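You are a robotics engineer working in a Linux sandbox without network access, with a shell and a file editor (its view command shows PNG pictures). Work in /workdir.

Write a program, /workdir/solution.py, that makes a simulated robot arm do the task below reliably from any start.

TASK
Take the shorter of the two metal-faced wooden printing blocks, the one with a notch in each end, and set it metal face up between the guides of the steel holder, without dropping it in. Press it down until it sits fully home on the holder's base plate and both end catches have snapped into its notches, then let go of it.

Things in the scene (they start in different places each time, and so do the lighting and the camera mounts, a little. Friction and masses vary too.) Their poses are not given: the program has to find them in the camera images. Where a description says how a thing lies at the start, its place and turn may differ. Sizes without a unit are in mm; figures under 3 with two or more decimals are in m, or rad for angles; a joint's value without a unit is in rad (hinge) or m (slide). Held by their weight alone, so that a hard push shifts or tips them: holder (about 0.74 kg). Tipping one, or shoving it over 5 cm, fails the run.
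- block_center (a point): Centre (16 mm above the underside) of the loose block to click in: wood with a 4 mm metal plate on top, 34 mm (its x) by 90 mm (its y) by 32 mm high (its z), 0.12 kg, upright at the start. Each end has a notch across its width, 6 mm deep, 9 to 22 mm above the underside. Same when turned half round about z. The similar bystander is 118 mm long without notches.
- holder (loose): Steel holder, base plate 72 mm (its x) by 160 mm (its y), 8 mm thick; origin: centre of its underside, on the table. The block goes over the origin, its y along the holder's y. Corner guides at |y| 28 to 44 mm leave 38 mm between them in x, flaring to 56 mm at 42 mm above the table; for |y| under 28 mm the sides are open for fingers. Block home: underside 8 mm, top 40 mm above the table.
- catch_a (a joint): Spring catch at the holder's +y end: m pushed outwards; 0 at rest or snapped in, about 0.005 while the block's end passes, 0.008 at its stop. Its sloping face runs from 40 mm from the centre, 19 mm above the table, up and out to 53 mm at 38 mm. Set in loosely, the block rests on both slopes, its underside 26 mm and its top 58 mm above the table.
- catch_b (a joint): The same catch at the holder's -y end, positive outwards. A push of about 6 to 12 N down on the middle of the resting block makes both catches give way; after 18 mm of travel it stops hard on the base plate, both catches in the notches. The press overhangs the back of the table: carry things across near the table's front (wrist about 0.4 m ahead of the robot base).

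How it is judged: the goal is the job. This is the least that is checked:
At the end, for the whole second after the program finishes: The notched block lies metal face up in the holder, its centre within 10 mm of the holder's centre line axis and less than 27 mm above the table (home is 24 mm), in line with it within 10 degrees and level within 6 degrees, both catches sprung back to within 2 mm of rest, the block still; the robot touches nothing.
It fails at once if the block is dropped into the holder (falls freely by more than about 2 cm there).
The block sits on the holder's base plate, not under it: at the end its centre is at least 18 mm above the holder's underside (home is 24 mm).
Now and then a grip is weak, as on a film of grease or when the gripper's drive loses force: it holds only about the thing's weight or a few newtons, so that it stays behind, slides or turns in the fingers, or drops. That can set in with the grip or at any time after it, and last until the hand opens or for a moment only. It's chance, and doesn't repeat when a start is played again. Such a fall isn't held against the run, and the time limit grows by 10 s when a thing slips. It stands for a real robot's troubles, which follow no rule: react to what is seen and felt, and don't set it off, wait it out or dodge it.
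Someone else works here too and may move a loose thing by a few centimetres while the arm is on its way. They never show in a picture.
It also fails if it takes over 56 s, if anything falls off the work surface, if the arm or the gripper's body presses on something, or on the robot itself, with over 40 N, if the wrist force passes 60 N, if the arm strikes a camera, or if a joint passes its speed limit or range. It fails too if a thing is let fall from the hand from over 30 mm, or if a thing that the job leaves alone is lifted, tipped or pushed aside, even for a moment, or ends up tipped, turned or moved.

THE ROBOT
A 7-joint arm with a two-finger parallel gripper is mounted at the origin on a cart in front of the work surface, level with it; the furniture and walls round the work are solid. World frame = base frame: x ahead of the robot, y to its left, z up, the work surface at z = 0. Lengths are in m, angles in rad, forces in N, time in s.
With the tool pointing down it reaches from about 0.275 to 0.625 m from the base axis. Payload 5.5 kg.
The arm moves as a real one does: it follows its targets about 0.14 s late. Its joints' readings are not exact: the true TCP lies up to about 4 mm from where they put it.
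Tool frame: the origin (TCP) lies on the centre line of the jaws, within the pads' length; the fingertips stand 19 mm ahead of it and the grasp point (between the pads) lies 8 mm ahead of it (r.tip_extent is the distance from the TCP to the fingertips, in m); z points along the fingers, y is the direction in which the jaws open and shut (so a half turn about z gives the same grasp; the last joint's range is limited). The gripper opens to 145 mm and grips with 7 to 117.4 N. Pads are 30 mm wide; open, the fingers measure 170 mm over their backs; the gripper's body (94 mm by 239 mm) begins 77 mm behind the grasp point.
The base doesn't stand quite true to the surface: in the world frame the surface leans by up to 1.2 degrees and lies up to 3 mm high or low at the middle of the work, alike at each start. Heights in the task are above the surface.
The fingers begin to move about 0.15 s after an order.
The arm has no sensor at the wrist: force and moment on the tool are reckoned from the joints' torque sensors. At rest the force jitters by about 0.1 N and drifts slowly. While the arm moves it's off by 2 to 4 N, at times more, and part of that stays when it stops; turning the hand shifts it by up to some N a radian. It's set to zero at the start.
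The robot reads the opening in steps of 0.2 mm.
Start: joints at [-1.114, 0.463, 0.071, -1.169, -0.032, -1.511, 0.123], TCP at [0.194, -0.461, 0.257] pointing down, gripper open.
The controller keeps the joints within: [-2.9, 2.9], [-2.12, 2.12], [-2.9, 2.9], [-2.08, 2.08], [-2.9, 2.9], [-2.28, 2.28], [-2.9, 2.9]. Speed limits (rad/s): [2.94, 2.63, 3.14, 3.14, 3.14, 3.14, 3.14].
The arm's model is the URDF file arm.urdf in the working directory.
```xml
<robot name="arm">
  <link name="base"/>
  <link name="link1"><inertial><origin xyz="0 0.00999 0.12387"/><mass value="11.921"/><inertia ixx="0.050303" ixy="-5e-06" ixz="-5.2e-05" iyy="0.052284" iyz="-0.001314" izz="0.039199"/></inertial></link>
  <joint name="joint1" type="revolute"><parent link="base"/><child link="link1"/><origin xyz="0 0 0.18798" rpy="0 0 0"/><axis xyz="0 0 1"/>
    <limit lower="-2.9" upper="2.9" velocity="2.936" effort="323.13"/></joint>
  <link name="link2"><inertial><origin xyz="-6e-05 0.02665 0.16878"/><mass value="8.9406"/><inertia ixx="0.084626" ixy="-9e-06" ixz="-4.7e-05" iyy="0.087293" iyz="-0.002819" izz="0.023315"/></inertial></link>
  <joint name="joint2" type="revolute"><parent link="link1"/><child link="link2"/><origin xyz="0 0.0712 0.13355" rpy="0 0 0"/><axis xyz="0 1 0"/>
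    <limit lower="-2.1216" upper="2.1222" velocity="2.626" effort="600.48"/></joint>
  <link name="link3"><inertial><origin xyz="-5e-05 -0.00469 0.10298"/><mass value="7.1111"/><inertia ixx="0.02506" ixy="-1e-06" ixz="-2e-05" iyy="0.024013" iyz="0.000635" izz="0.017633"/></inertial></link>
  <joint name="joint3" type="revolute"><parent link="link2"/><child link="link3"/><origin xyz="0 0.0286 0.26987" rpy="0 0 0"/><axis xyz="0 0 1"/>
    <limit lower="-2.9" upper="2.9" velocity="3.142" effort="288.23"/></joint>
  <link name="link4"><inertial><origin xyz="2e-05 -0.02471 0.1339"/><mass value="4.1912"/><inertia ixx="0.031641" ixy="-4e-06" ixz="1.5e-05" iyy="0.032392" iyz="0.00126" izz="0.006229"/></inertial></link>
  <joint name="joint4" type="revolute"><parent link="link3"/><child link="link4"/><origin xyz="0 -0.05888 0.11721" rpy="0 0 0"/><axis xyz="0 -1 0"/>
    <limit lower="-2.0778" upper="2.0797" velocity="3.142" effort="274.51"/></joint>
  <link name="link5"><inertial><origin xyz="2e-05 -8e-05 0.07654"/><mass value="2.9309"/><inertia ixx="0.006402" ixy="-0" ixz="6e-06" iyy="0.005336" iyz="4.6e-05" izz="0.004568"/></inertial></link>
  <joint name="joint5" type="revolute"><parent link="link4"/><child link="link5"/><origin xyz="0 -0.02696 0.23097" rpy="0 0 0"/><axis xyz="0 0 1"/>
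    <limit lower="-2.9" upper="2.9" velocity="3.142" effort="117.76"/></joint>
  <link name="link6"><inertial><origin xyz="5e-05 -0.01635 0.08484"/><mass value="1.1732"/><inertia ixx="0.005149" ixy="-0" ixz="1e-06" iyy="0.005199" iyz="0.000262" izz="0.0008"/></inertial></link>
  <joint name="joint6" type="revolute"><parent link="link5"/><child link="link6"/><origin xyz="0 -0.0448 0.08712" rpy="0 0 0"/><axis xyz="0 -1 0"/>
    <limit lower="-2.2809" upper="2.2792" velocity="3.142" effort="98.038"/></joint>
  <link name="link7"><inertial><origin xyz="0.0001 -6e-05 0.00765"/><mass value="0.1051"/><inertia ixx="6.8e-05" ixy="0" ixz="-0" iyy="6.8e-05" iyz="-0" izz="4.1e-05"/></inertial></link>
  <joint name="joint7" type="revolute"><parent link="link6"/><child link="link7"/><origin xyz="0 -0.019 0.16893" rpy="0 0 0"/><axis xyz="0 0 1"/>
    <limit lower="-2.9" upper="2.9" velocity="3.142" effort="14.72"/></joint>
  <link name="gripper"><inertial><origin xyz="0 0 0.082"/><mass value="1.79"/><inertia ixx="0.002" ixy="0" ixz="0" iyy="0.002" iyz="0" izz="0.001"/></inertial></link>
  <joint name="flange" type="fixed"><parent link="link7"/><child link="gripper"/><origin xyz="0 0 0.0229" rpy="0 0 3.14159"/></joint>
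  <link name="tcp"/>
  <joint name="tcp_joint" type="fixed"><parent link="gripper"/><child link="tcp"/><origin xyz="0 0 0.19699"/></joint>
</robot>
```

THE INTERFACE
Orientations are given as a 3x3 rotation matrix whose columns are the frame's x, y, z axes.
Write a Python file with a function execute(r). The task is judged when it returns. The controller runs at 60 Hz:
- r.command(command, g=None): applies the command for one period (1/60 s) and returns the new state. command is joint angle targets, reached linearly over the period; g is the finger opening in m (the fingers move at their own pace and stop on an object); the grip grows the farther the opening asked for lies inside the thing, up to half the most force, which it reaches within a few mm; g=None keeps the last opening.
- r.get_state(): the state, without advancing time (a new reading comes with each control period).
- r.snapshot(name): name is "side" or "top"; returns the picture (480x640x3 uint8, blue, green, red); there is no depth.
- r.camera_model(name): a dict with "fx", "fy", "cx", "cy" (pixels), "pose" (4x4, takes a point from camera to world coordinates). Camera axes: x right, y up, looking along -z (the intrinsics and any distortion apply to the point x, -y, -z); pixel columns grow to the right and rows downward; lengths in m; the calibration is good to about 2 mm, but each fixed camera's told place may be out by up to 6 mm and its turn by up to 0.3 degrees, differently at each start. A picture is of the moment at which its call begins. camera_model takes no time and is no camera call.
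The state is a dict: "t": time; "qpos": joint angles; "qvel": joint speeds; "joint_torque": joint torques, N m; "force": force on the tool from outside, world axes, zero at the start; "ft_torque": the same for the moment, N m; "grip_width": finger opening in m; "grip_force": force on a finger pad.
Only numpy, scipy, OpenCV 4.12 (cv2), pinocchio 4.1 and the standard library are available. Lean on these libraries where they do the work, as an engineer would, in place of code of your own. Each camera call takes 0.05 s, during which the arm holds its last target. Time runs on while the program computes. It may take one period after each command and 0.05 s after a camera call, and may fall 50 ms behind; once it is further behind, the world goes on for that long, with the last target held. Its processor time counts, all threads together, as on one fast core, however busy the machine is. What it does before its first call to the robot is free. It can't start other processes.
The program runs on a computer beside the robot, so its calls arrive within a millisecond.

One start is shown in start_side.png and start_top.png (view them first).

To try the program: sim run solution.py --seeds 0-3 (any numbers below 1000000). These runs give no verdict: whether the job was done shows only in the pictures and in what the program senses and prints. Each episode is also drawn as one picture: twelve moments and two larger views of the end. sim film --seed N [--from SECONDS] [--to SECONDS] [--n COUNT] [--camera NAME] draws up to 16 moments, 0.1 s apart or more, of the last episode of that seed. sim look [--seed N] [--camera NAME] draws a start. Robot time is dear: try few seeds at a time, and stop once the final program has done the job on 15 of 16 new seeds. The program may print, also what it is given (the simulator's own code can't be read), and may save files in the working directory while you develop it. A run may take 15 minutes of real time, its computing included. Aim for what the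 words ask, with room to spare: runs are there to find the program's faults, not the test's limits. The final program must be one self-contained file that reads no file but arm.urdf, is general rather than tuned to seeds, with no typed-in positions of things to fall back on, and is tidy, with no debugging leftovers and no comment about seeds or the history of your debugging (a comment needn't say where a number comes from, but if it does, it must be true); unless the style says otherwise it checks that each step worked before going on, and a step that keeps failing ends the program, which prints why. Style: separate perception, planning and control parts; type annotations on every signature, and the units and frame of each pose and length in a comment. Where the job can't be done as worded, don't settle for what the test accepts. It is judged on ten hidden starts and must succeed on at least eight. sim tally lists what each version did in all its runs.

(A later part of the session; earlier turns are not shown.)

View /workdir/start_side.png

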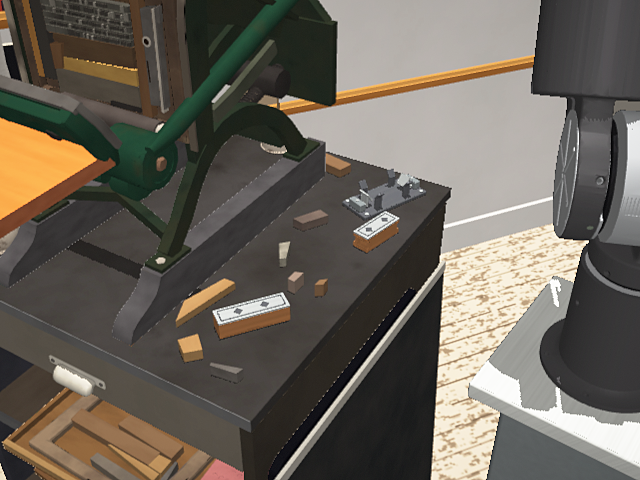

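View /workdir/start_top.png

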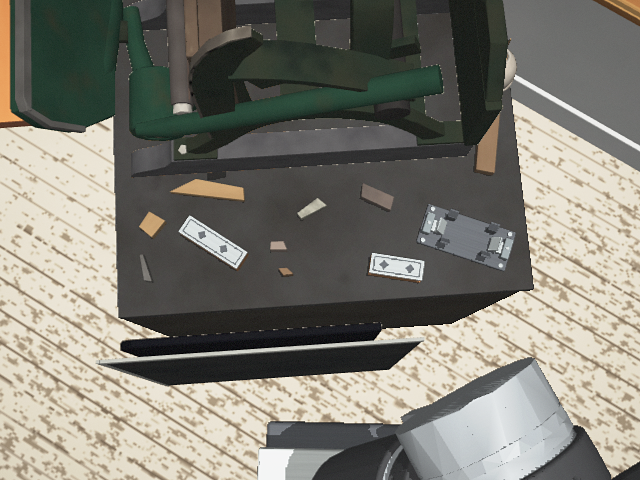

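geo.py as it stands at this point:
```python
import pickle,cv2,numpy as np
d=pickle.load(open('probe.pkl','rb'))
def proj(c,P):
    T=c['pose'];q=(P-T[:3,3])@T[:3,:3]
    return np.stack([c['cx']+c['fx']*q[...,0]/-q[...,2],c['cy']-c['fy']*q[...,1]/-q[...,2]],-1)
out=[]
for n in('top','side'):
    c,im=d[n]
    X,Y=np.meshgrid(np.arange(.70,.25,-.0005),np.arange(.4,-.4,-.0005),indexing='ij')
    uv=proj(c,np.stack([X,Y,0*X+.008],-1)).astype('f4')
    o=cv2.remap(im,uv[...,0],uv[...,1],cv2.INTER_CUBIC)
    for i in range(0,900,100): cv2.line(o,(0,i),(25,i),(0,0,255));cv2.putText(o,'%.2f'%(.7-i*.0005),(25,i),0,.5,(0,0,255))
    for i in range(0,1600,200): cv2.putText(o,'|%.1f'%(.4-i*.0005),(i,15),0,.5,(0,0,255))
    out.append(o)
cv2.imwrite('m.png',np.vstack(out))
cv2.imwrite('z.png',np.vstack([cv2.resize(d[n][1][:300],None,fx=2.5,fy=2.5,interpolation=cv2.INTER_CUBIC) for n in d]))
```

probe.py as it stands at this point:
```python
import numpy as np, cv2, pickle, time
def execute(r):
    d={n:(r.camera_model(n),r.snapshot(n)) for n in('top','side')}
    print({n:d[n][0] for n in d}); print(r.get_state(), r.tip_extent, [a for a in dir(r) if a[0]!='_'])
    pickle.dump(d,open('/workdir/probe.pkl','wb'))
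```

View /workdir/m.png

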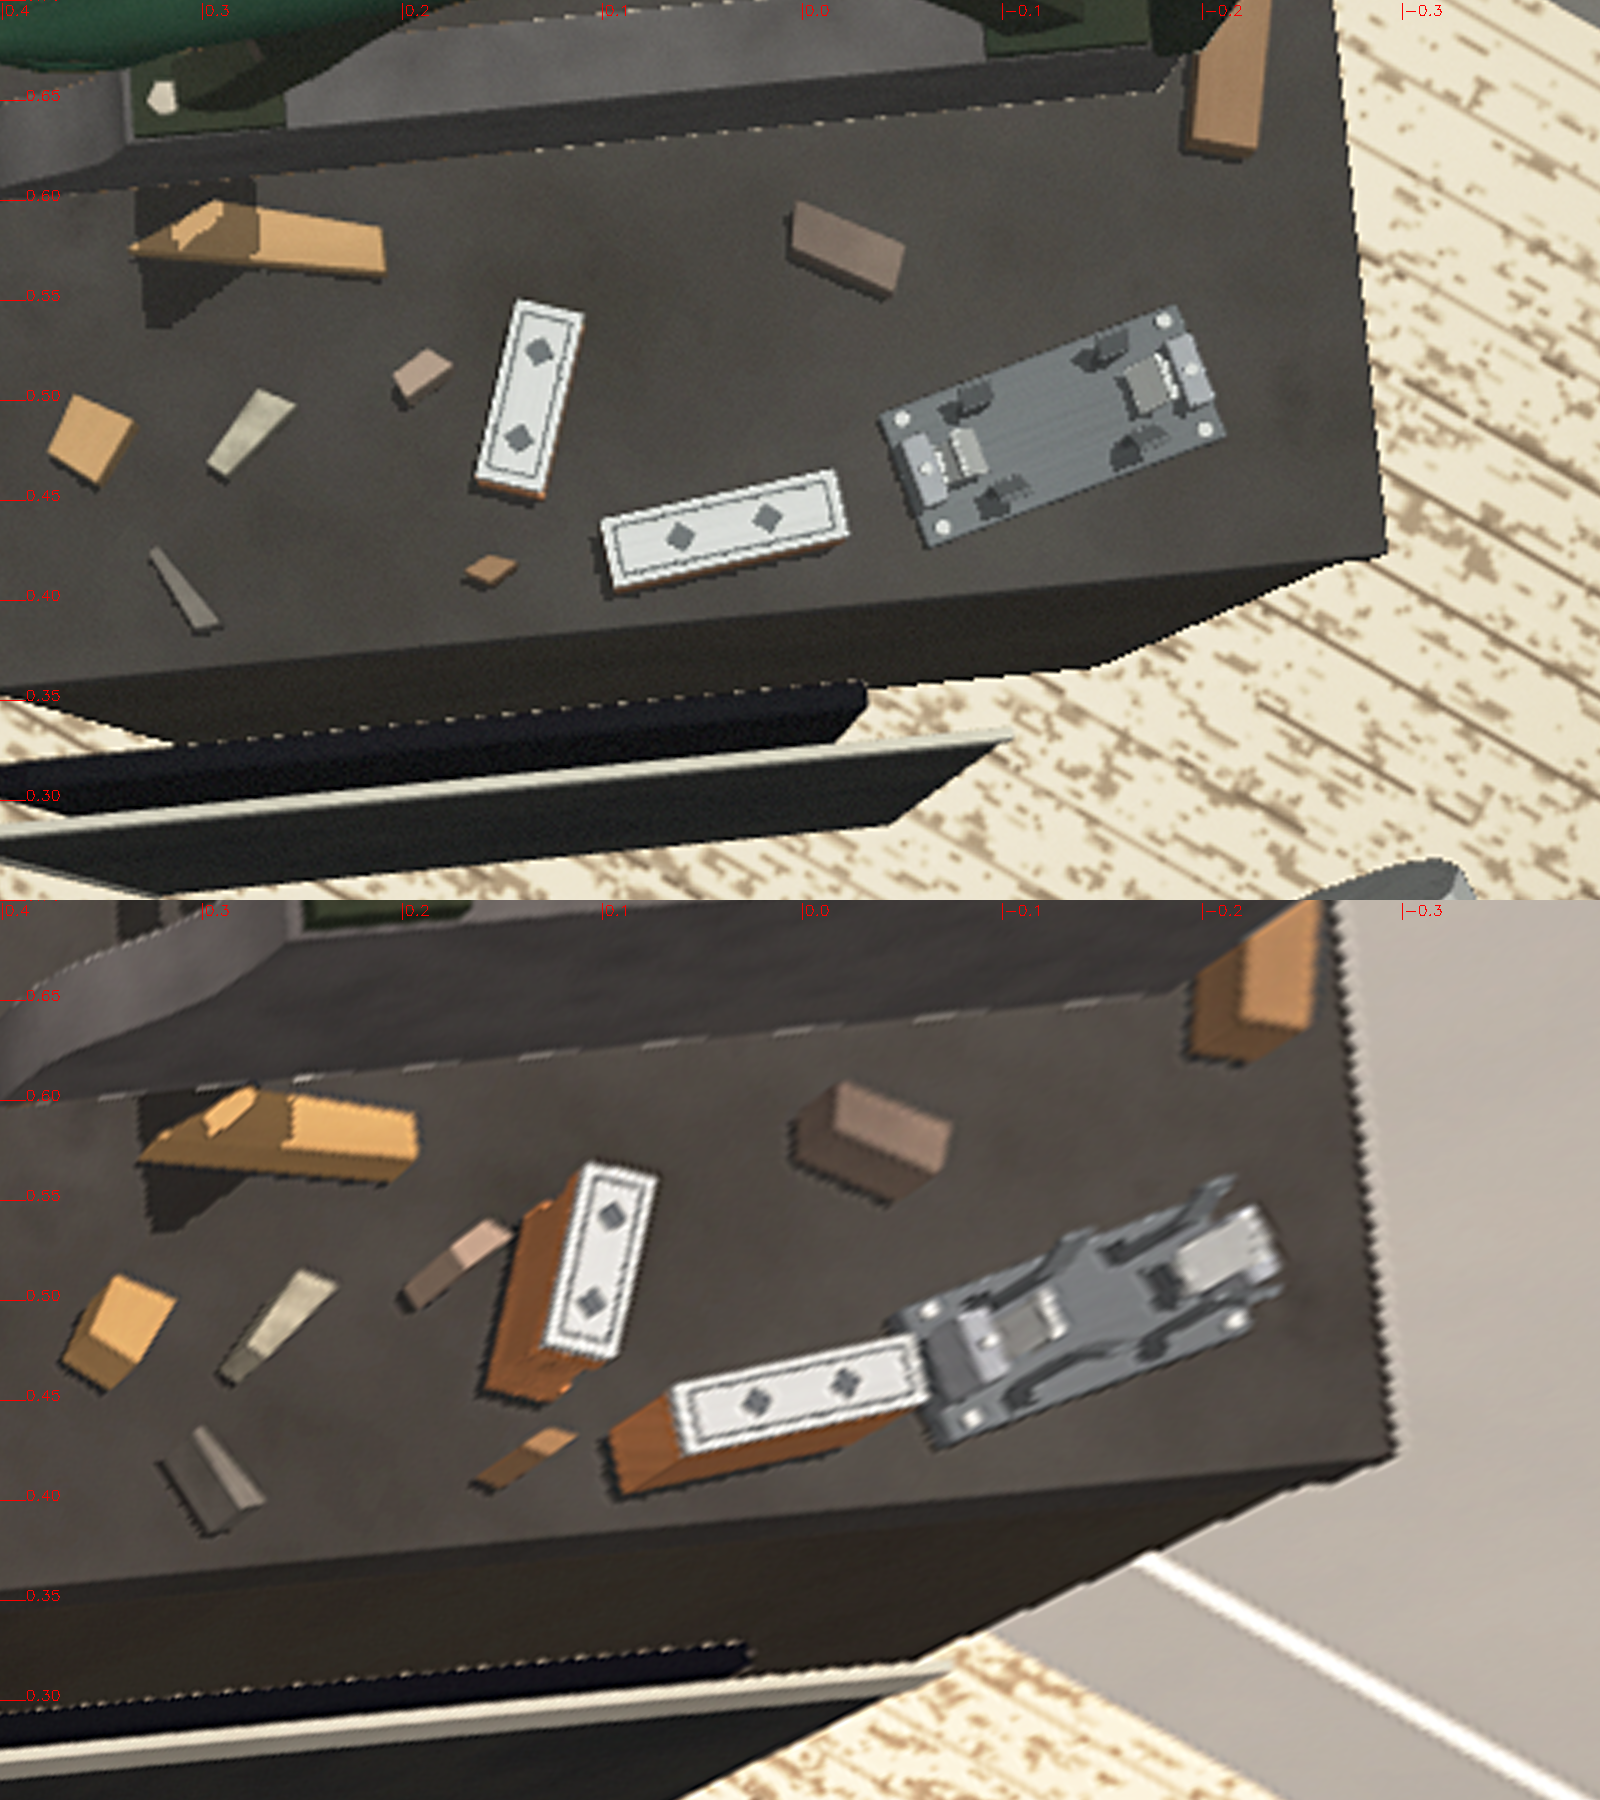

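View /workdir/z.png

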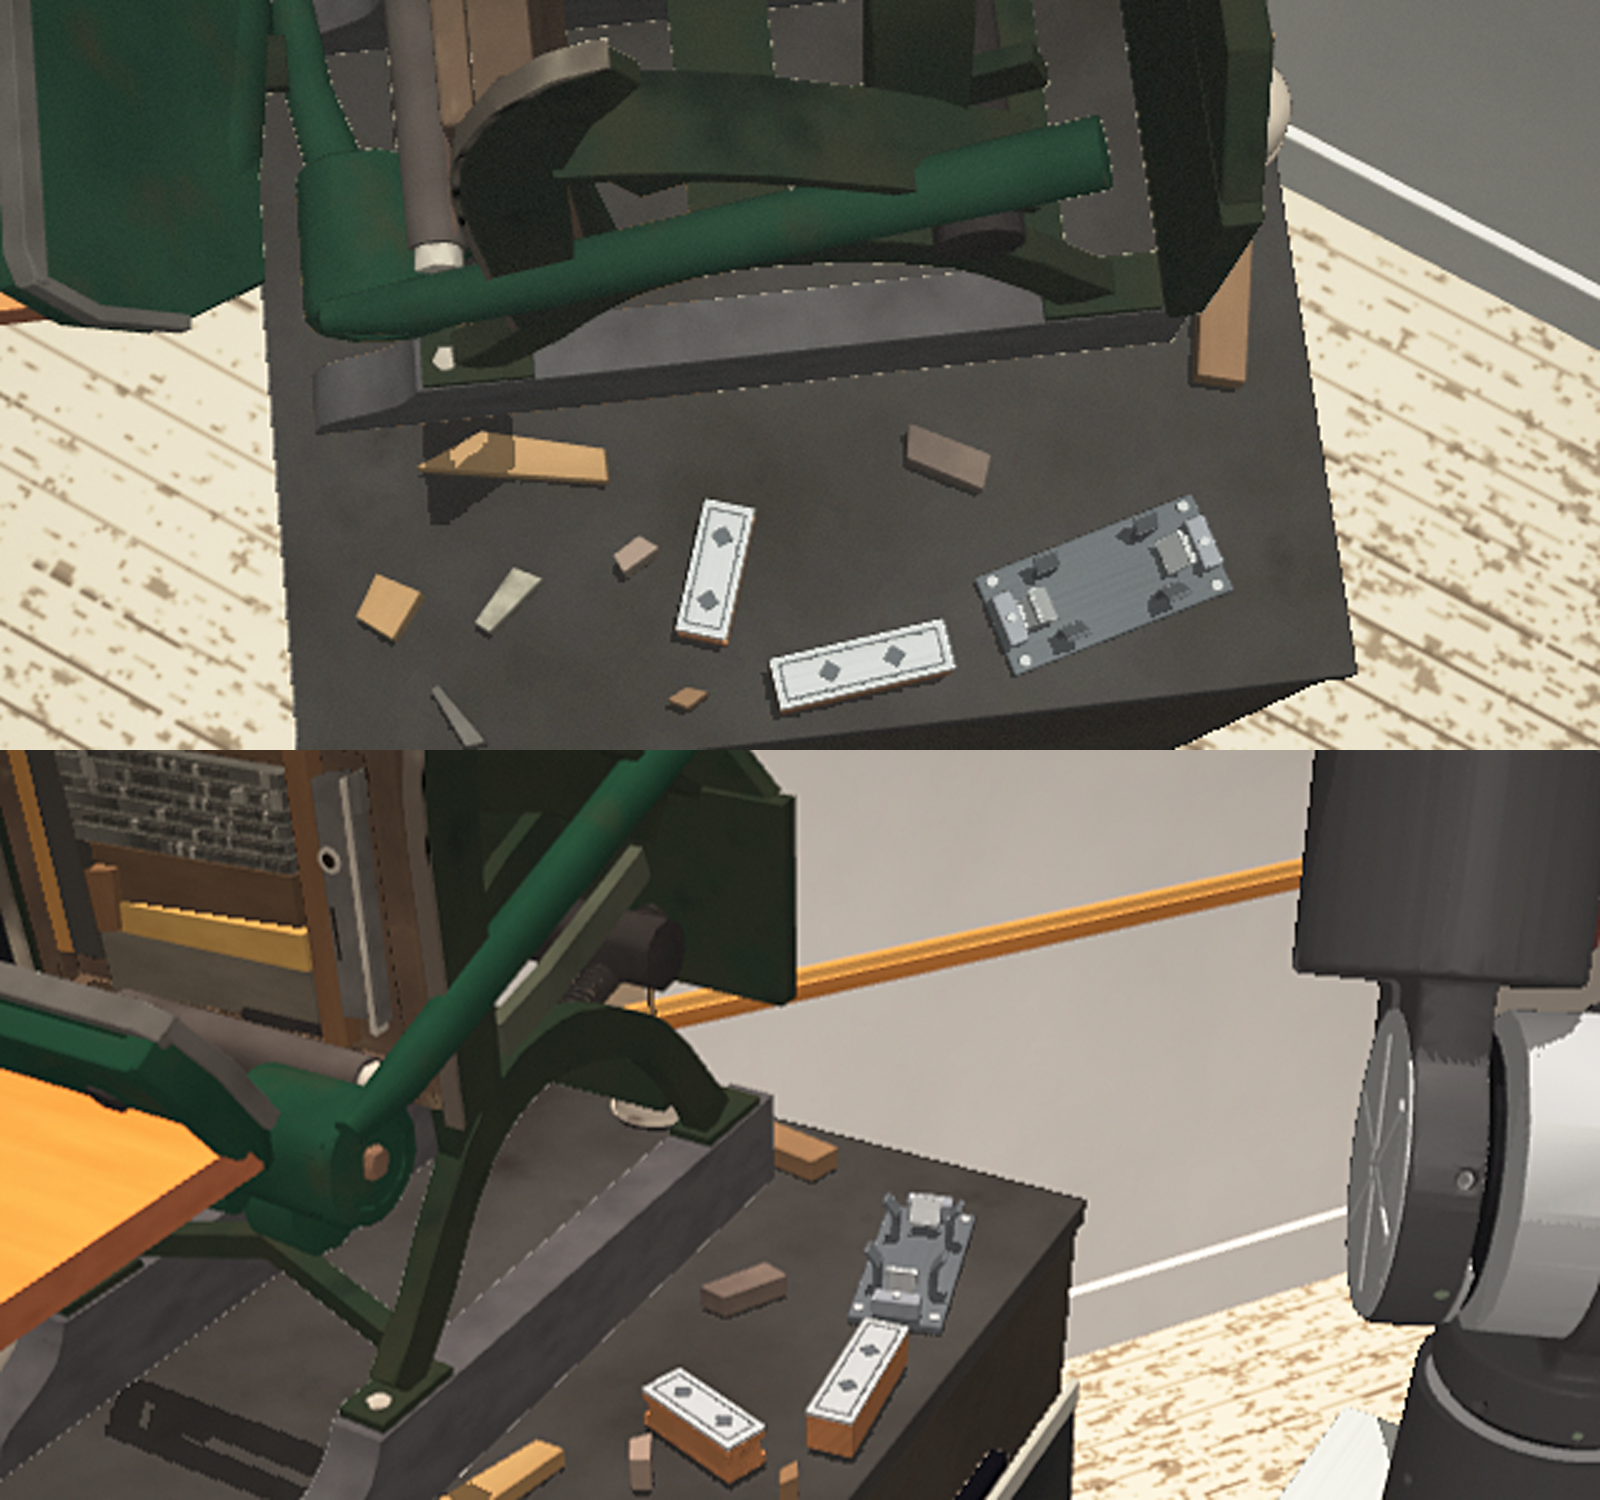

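```bash
cd /workdir; cat > geo2.py <<'E'
import pickle,cv2,numpy as np
from geo import proj,d
def ray(c,uv):
    T=c['pose'];v=T[:3,:3]@[(uv[0]-c['cx'])/c['fx'],-(uv[1]-c['cy'])/c['fy'],-1];return T[:3,3],v/np.linalg.norm(v)
def tri(a,b):
    (o1,d1),(o2,d2)=ray(d['top'][0],np.array(a)/2.5),ray(d['side'][0],(np.array(b)-[0,750])/2.5)
    t=np.linalg.lstsq(np.c_[d1,-d2],o2-o1,rcond=None)[0];return (o1+t[0]*d1).round(3),(o2+t[1]*d2).round(3)
for n,a,b in [('bolt',(443,358),(378,1402)),('hub',(315,325),(345,1125)),('roller',(437,262),(370,1075)),('plate low',(1170,315),(795,1000)),('plate up',(1225,225),(795,800)),('step',(575,245),(490,935)),('knob',(980,245),(665,950)),('railtop',(1185,315),(772,1097)),('board',(190,325),(275,1120))]: print(n,tri(a,b))
# handle's front edge, matched by epipolar distance
for a in [(500,320),(700,275),(900,235),(1110,188)]:
    best=min(((np.linalg.norm(np.subtract(*tri(a,b))),b) for b in np.linspace((370,1125),(860,550),300)),key=lambda x:x[0]);print(a,best[1],tri(a,best[1]))
c,im=d['top']
out=[]
for cx,cy,z,ang in[(0.502,0.136,.032,None),(0.487,-0.125,.009,None)]:
    X,Y=np.meshgrid(cx+np.arange(.07,-.07,-.000125),cy+np.arange(.1,-.1,-.000125),indexing='ij')
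    uv=proj(c,np.stack([X,Y,0*X+z],-1)).astype('f4')
    out.append(cv2.remap(im,uv[...,0],uv[...,1],cv2.INTER_CUBIC))
cv2.imwrite('m.png',np.vstack(out))
E
python3 geo2.py
```

View /workdir/m.png

```text
bolt (array([0.626, 0.303, 0.097]), array([0.623, 0.301, 0.096]))
hub (array([0.581, 0.33 , 0.324]), array([0.58 , 0.33 , 0.323]))
roller (array([0.617, 0.269, 0.314]), array([0.62 , 0.271, 0.315]))
plate low (array([ 0.616, -0.142,  0.198]), array([ 0.607, -0.147,  0.196]))
plate up (array([ 0.618, -0.141,  0.352]), array([ 0.608, -0.147,  0.35 ]))
step (array([0.604, 0.189, 0.377]), array([0.598, 0.185, 0.375]))
knob (array([ 0.634, -0.023,  0.277]), array([ 0.633, -0.024,  0.277]))
railtop (array([ 0.648, -0.173,  0.089]), array([ 0.648, -0.174,  0.089]))
board (array([0.572, 0.386, 0.356]), array([0.57 , 0.384, 0.355]))
(500, 320) [ 474.88294314 1001.92307692] (array([0.572, 0.229, 0.358]), array([0.572, 0.229, 0.358]))
(700, 275) [568.29431438 892.30769231] (array([0.586, 0.127, 0.383]), array([0.586, 0.127, 0.383]))
(900, 235) [655.15050167 790.38461538] (array([0.594, 0.03 , 0.414]), array([0.594, 0.03 , 0.414]))
(1110, 188) [728.89632107 703.84615385] (array([ 0.607, -0.068,  0.438]), array([ 0.607, -0.068,  0.438]))
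```

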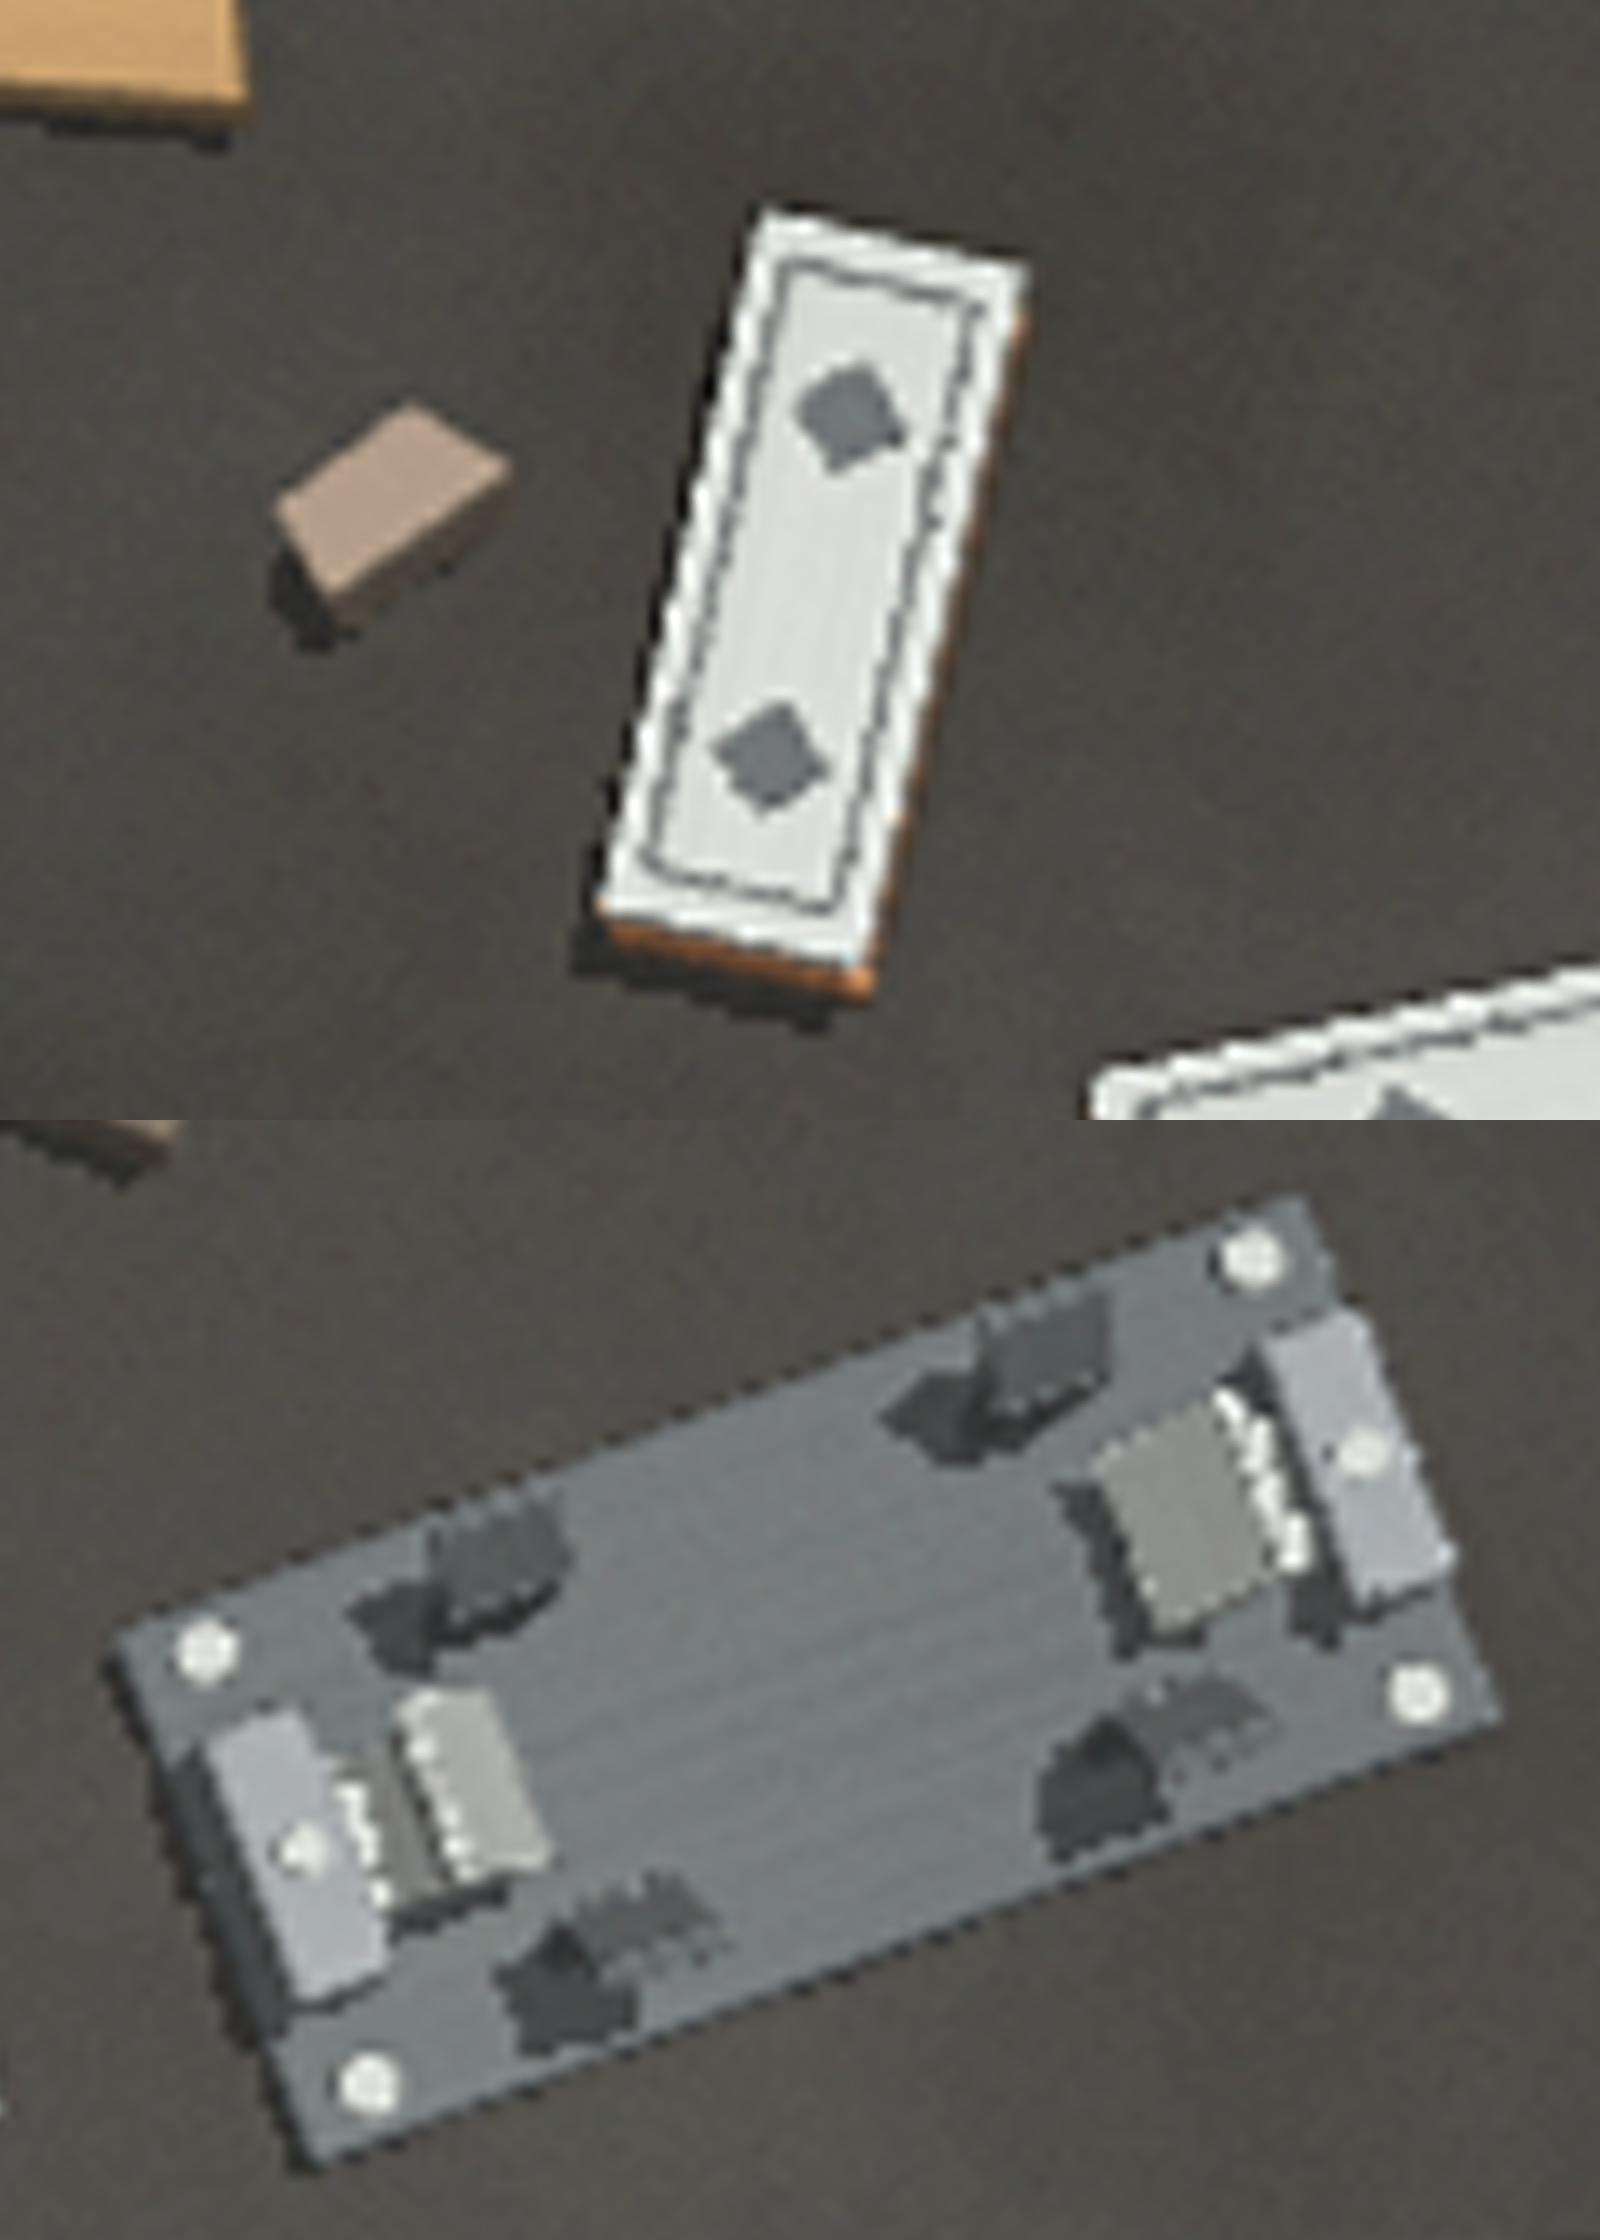

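```bash
cd /workdir; mkdir -p data; cat > probe.py <<'E'
import numpy as np, cv2, pickle, pinocchio as pin
M=pin.buildModelFromUrdf('arm.urdf');D=M.createData();F=M.getFrameId('tcp')
def fk(q):
    pin.framesForwardKinematics(M,D,q);return D.oMf[F].homogeneous.copy()
def R(y): return np.array([[np.cos(y),np.sin(y),0],[np.sin(y),-np.cos(y),0],[0,0,-1]])
def ik(q,p,y):
    for _ in range(3):
        T=fk(q);e=np.r_[p-T[:3,3],pin.log3(R(y)@T[:3,:3].T)]
        J=pin.computeFrameJacobian(M,D,q,F,pin.LOCAL_WORLD_ALIGNED);J[:,2]=0
        q=q+np.linalg.lstsq(J,e,rcond=None)[0]
    return q
def execute(r):
    s=r.get_state();S=dict(q=s['qpos']);T=fk(S['q']);S['x']=np.r_[T[:3,3],np.arctan2(T[1,0],T[0,0])];print(S)
    log=[];shots=[]
    def mv(x,t,g=None,stop=None):
        x0=S['x'];n=int(t*60)
        for i in range(1,n+1):
            u=i/n;u=u**3*(10-15*u+6*u*u) if stop is None else u
            S['x']=x0+(np.array(x)-x0)*u;S['q']=ik(S['q'],S['x'][:3],S['x'][3]);s=r.command(S['q'],g)
            log.append((s,S['x'],fk(s['qpos'])))
            if stop and stop(s): return
    def shot(n):
        mv(S['x'],.4);s=r.get_state();shots.append((n,s,fk(s['qpos']),{c:r.snapshot(c) for c in('top','side')}));print(n,s['t'],s['qpos'].round(2),s['force'].round(1),s['grip_width'],s['grip_force'],(fk(s['qpos'])[:3,3]-S['x'][:3]).round(4))
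    shot('start')
    y0=S['x'][3]
    near=lambda a,b:b+(a-b+np.pi/2)%np.pi-np.pi/2
    hy=near(np.pi/2+np.radians(20.6),y0+1.3); 
    mv([.40,-.2,.15,hy],2,.06);shot('a')
    by=near(np.radians(-13.2),hy+.6);print(hy,by)
    mv([.40,.13,.12,by],2);shot('b')
    mv([.499,.134,.075,by],1.2);shot('hover')
    mv([.499,.134,.032,by],1.);shot('down')
    mv(S['x'],.8,.02);shot('closed')
    mv([.499,.134,.09,by],1.);shot('lift')
    mv([.42,.1,.09,by],1.);mv([.42,-.1,.09,hy],1.5);shot('front')
    mv([.486,-.126,.09,hy],1.);shot('over')
    f0=r.get_state()['force']
    mv([.486,-.126,.03,hy],5,stop=lambda s:s['force'][2]-f0[2]>20);shot('pressed')
    mv(S['x'],.8,.055);shot('open')
    mv([.486,-.126,.09,hy],1.);mv([.40,-.3,.15,hy],1.5);shot('end')
    pickle.dump(({c:r.camera_model(c) for c in('top','side')},shots,log),open('/workdir/data/p1.pkl','wb'))
E
sim run probe.py --seeds 1
cat > v.py <<'E'
import pickle,cv2,numpy as np
c,sh,log=pickle.load(open('data/p1.pkl','rb'))
for n,sl in(('top',np.s_[80:380,150:550]),('side',np.s_[20:320,150:550])):
    ims=[cv2.putText(cv2.resize(s[3][n][sl],None,fx=1.6,fy=1.6,interpolation=cv2.INTER_CUBIC),s[0],(5,25),0,1,(0,0,255),2) for s in sh]
    cv2.imwrite(n+'.png',np.vstack([np.hstack(ims[i:i+3]) for i in range(0,12,3)]))
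t0=sh[8][1]['t']
for s,x,T in log[::4]:
    if t0<s['t']<t0+6.5: print('%.2f'%s['t'],x[2].round(4),T[:3,3].round(4),s['force'].round(1),s['ft_torque'].round(2),s['grip_width'],round(s['grip_force'],1))
E
python3 v.py
```

View /workdir/top.png

View /workdir/side.png

```text
seed 1: stopped at 7.97 s: the force at the wrist passed 60 N (7.97 s)
  peaks (forces smoothed over 0.04 s; joint_speed as a share of its limit): {'wrist_N': 68.23, 'joint_speed': 0.26}
  printed:
    {'q': array([-1.1143069 ,  0.46332288,  0.07078439, -1.16918126, -0.03149703,
           -1.51129648,  0.12279858]), 'x': array([ 0.1941379 , -0.46053451,  0.25696837, -1.17184926])}
    start 0.4 [-1.11  0.46  0.07 -1.17 -0.03 -1.51  0.12] [ 0.2  0.1 -0.1] 0.14508 0.0 [-0. -0.  0.]
    a 2.9 [-0.4   0.4   0.07 -1.62 -0.03 -1.12  0.89] [-0.7  0.9 -0.4] 0.06006 0.0 [-0.0011  0.0003 -0.0004]
    -1.2112585008840644 -0.23038346126325138
    b 5.4 [ 0.38  0.37  0.07 -1.77 -0.03 -1.    0.69] [2.6 5.7 1.4] 0.06006 0.0 [ 0.0006 -0.0002  0.0001]
    hover 7.1 [ 0.32  0.65  0.07 -1.46 -0.05 -1.03  0.63] [ 3.1  5.5 -0.2] 0.06006 0.0 [-0.0001  0.0002  0.    ]
seed 1 drawn, picture: /workdir/pics/film_2_1.png
1 run
Traceback (most recent call last):
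  File "/workdir/v.py", line 2, in <module>
    c,sh,log=pickle.load(open('data/p1.pkl','rb'))
                         ~~~~^^^^^^^^^^^^^^^^^^^^
FileNotFoundError: [Errno 2] No such file or directory: 'data/p1.pkl'
```

```text
The path /workdir/top.png does not exist. Please provide a valid path.
```

```text
The path /workdir/side.png does not exist. Please provide a valid path.
```

View /workdir/pics/film_2_1.png

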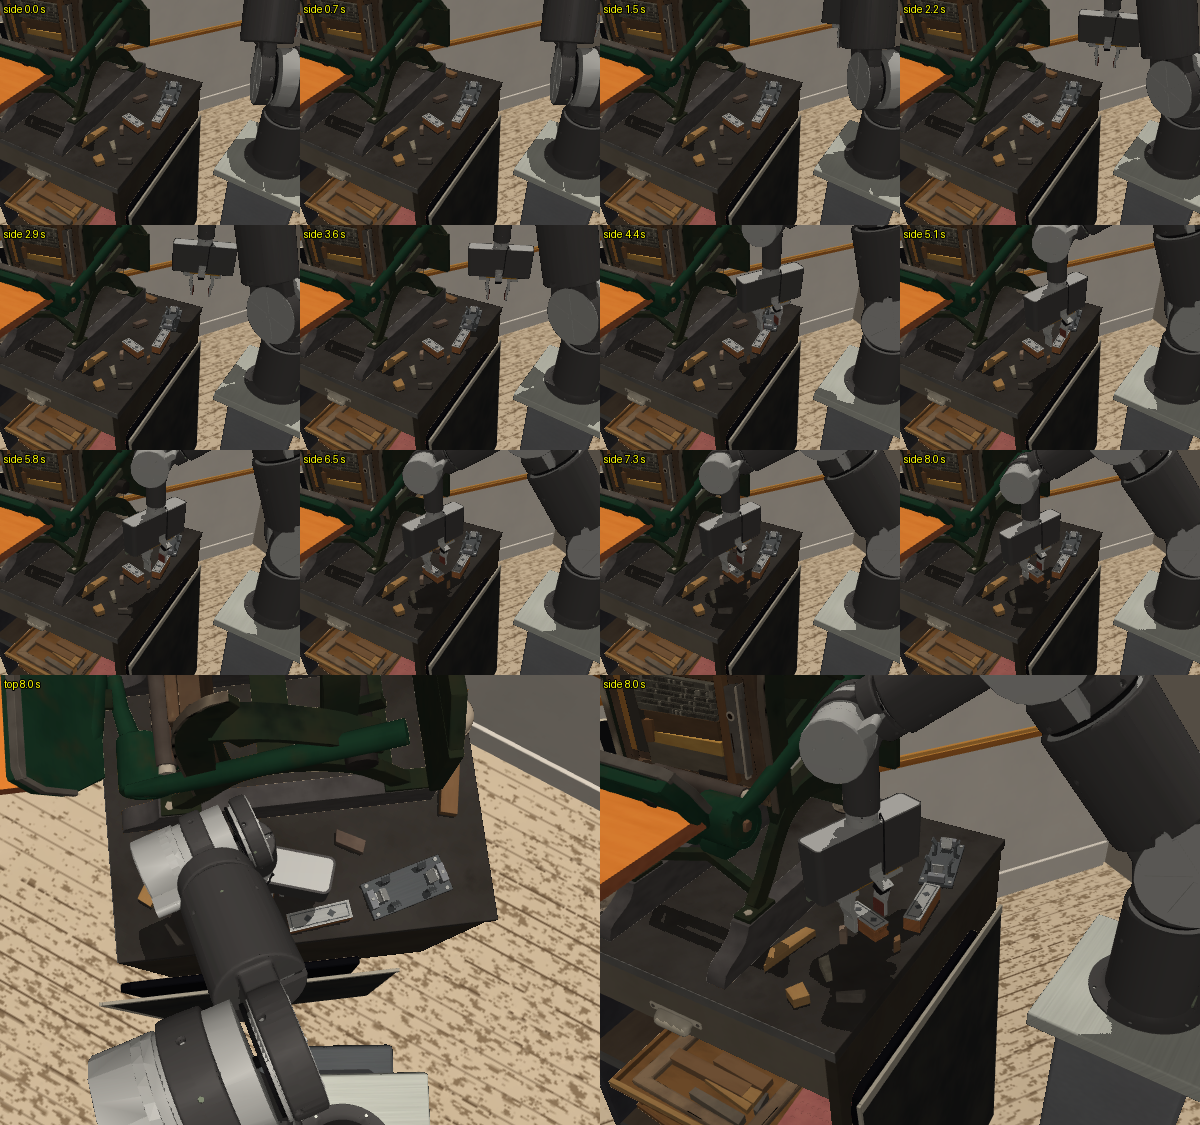

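```bash
cd /workdir; sim film --seed 1 --from 7.0 --to 8 --n 4 --camera side; python3 -c "
import cv2
a=cv2.imread('pics/film_2_1.png');cv2.imwrite('z.png',cv2.resize(a[820:1000,760:980],None,fx=6,fy=6,interpolation=cv2.INTER_CUBIC))"; ls pics
```

View /workdir/z.png

```text
picture: /workdir/pics/part_0_1.png
film_2_1.png
look_1.png
look_2.png
look_3.png
look_4.png
look_5.png
look_6.png
look_7.png
look_8.png
look_9.png
part_0_1.png
```

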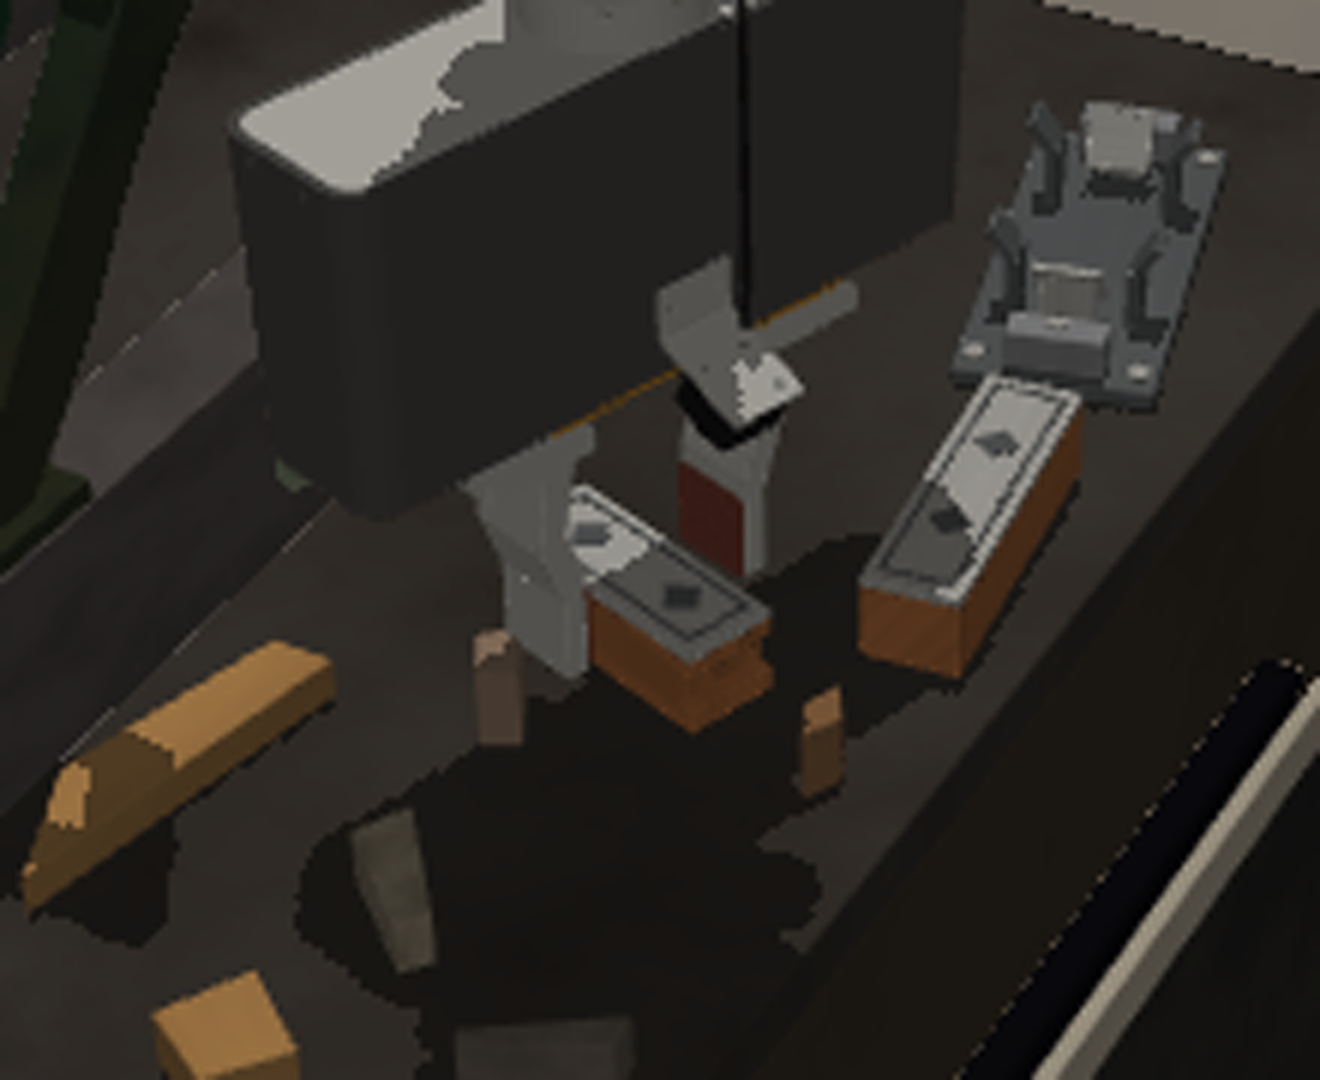

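```bash
cd /workdir; sim film --seed 1 --from 7.9 --to 8 --n 1 --camera top; python3 -c "
import cv2
a=cv2.imread('pics/film_2_1.png');cv2.imwrite('z.png',np.vstack([cv2.resize(a[700:930,80:380],None,fx=4,fy=4,interpolation=cv2.INTER_CUBIC),cv2.resize(a[675:905,680:980],None,fx=4,fy=4,interpolation=cv2.INTER_CUBIC)]) if (np:=__import__('numpy')) else 0)"
```

View /workdir/z.png

```text
picture: /workdir/pics/part_1_1.png
```

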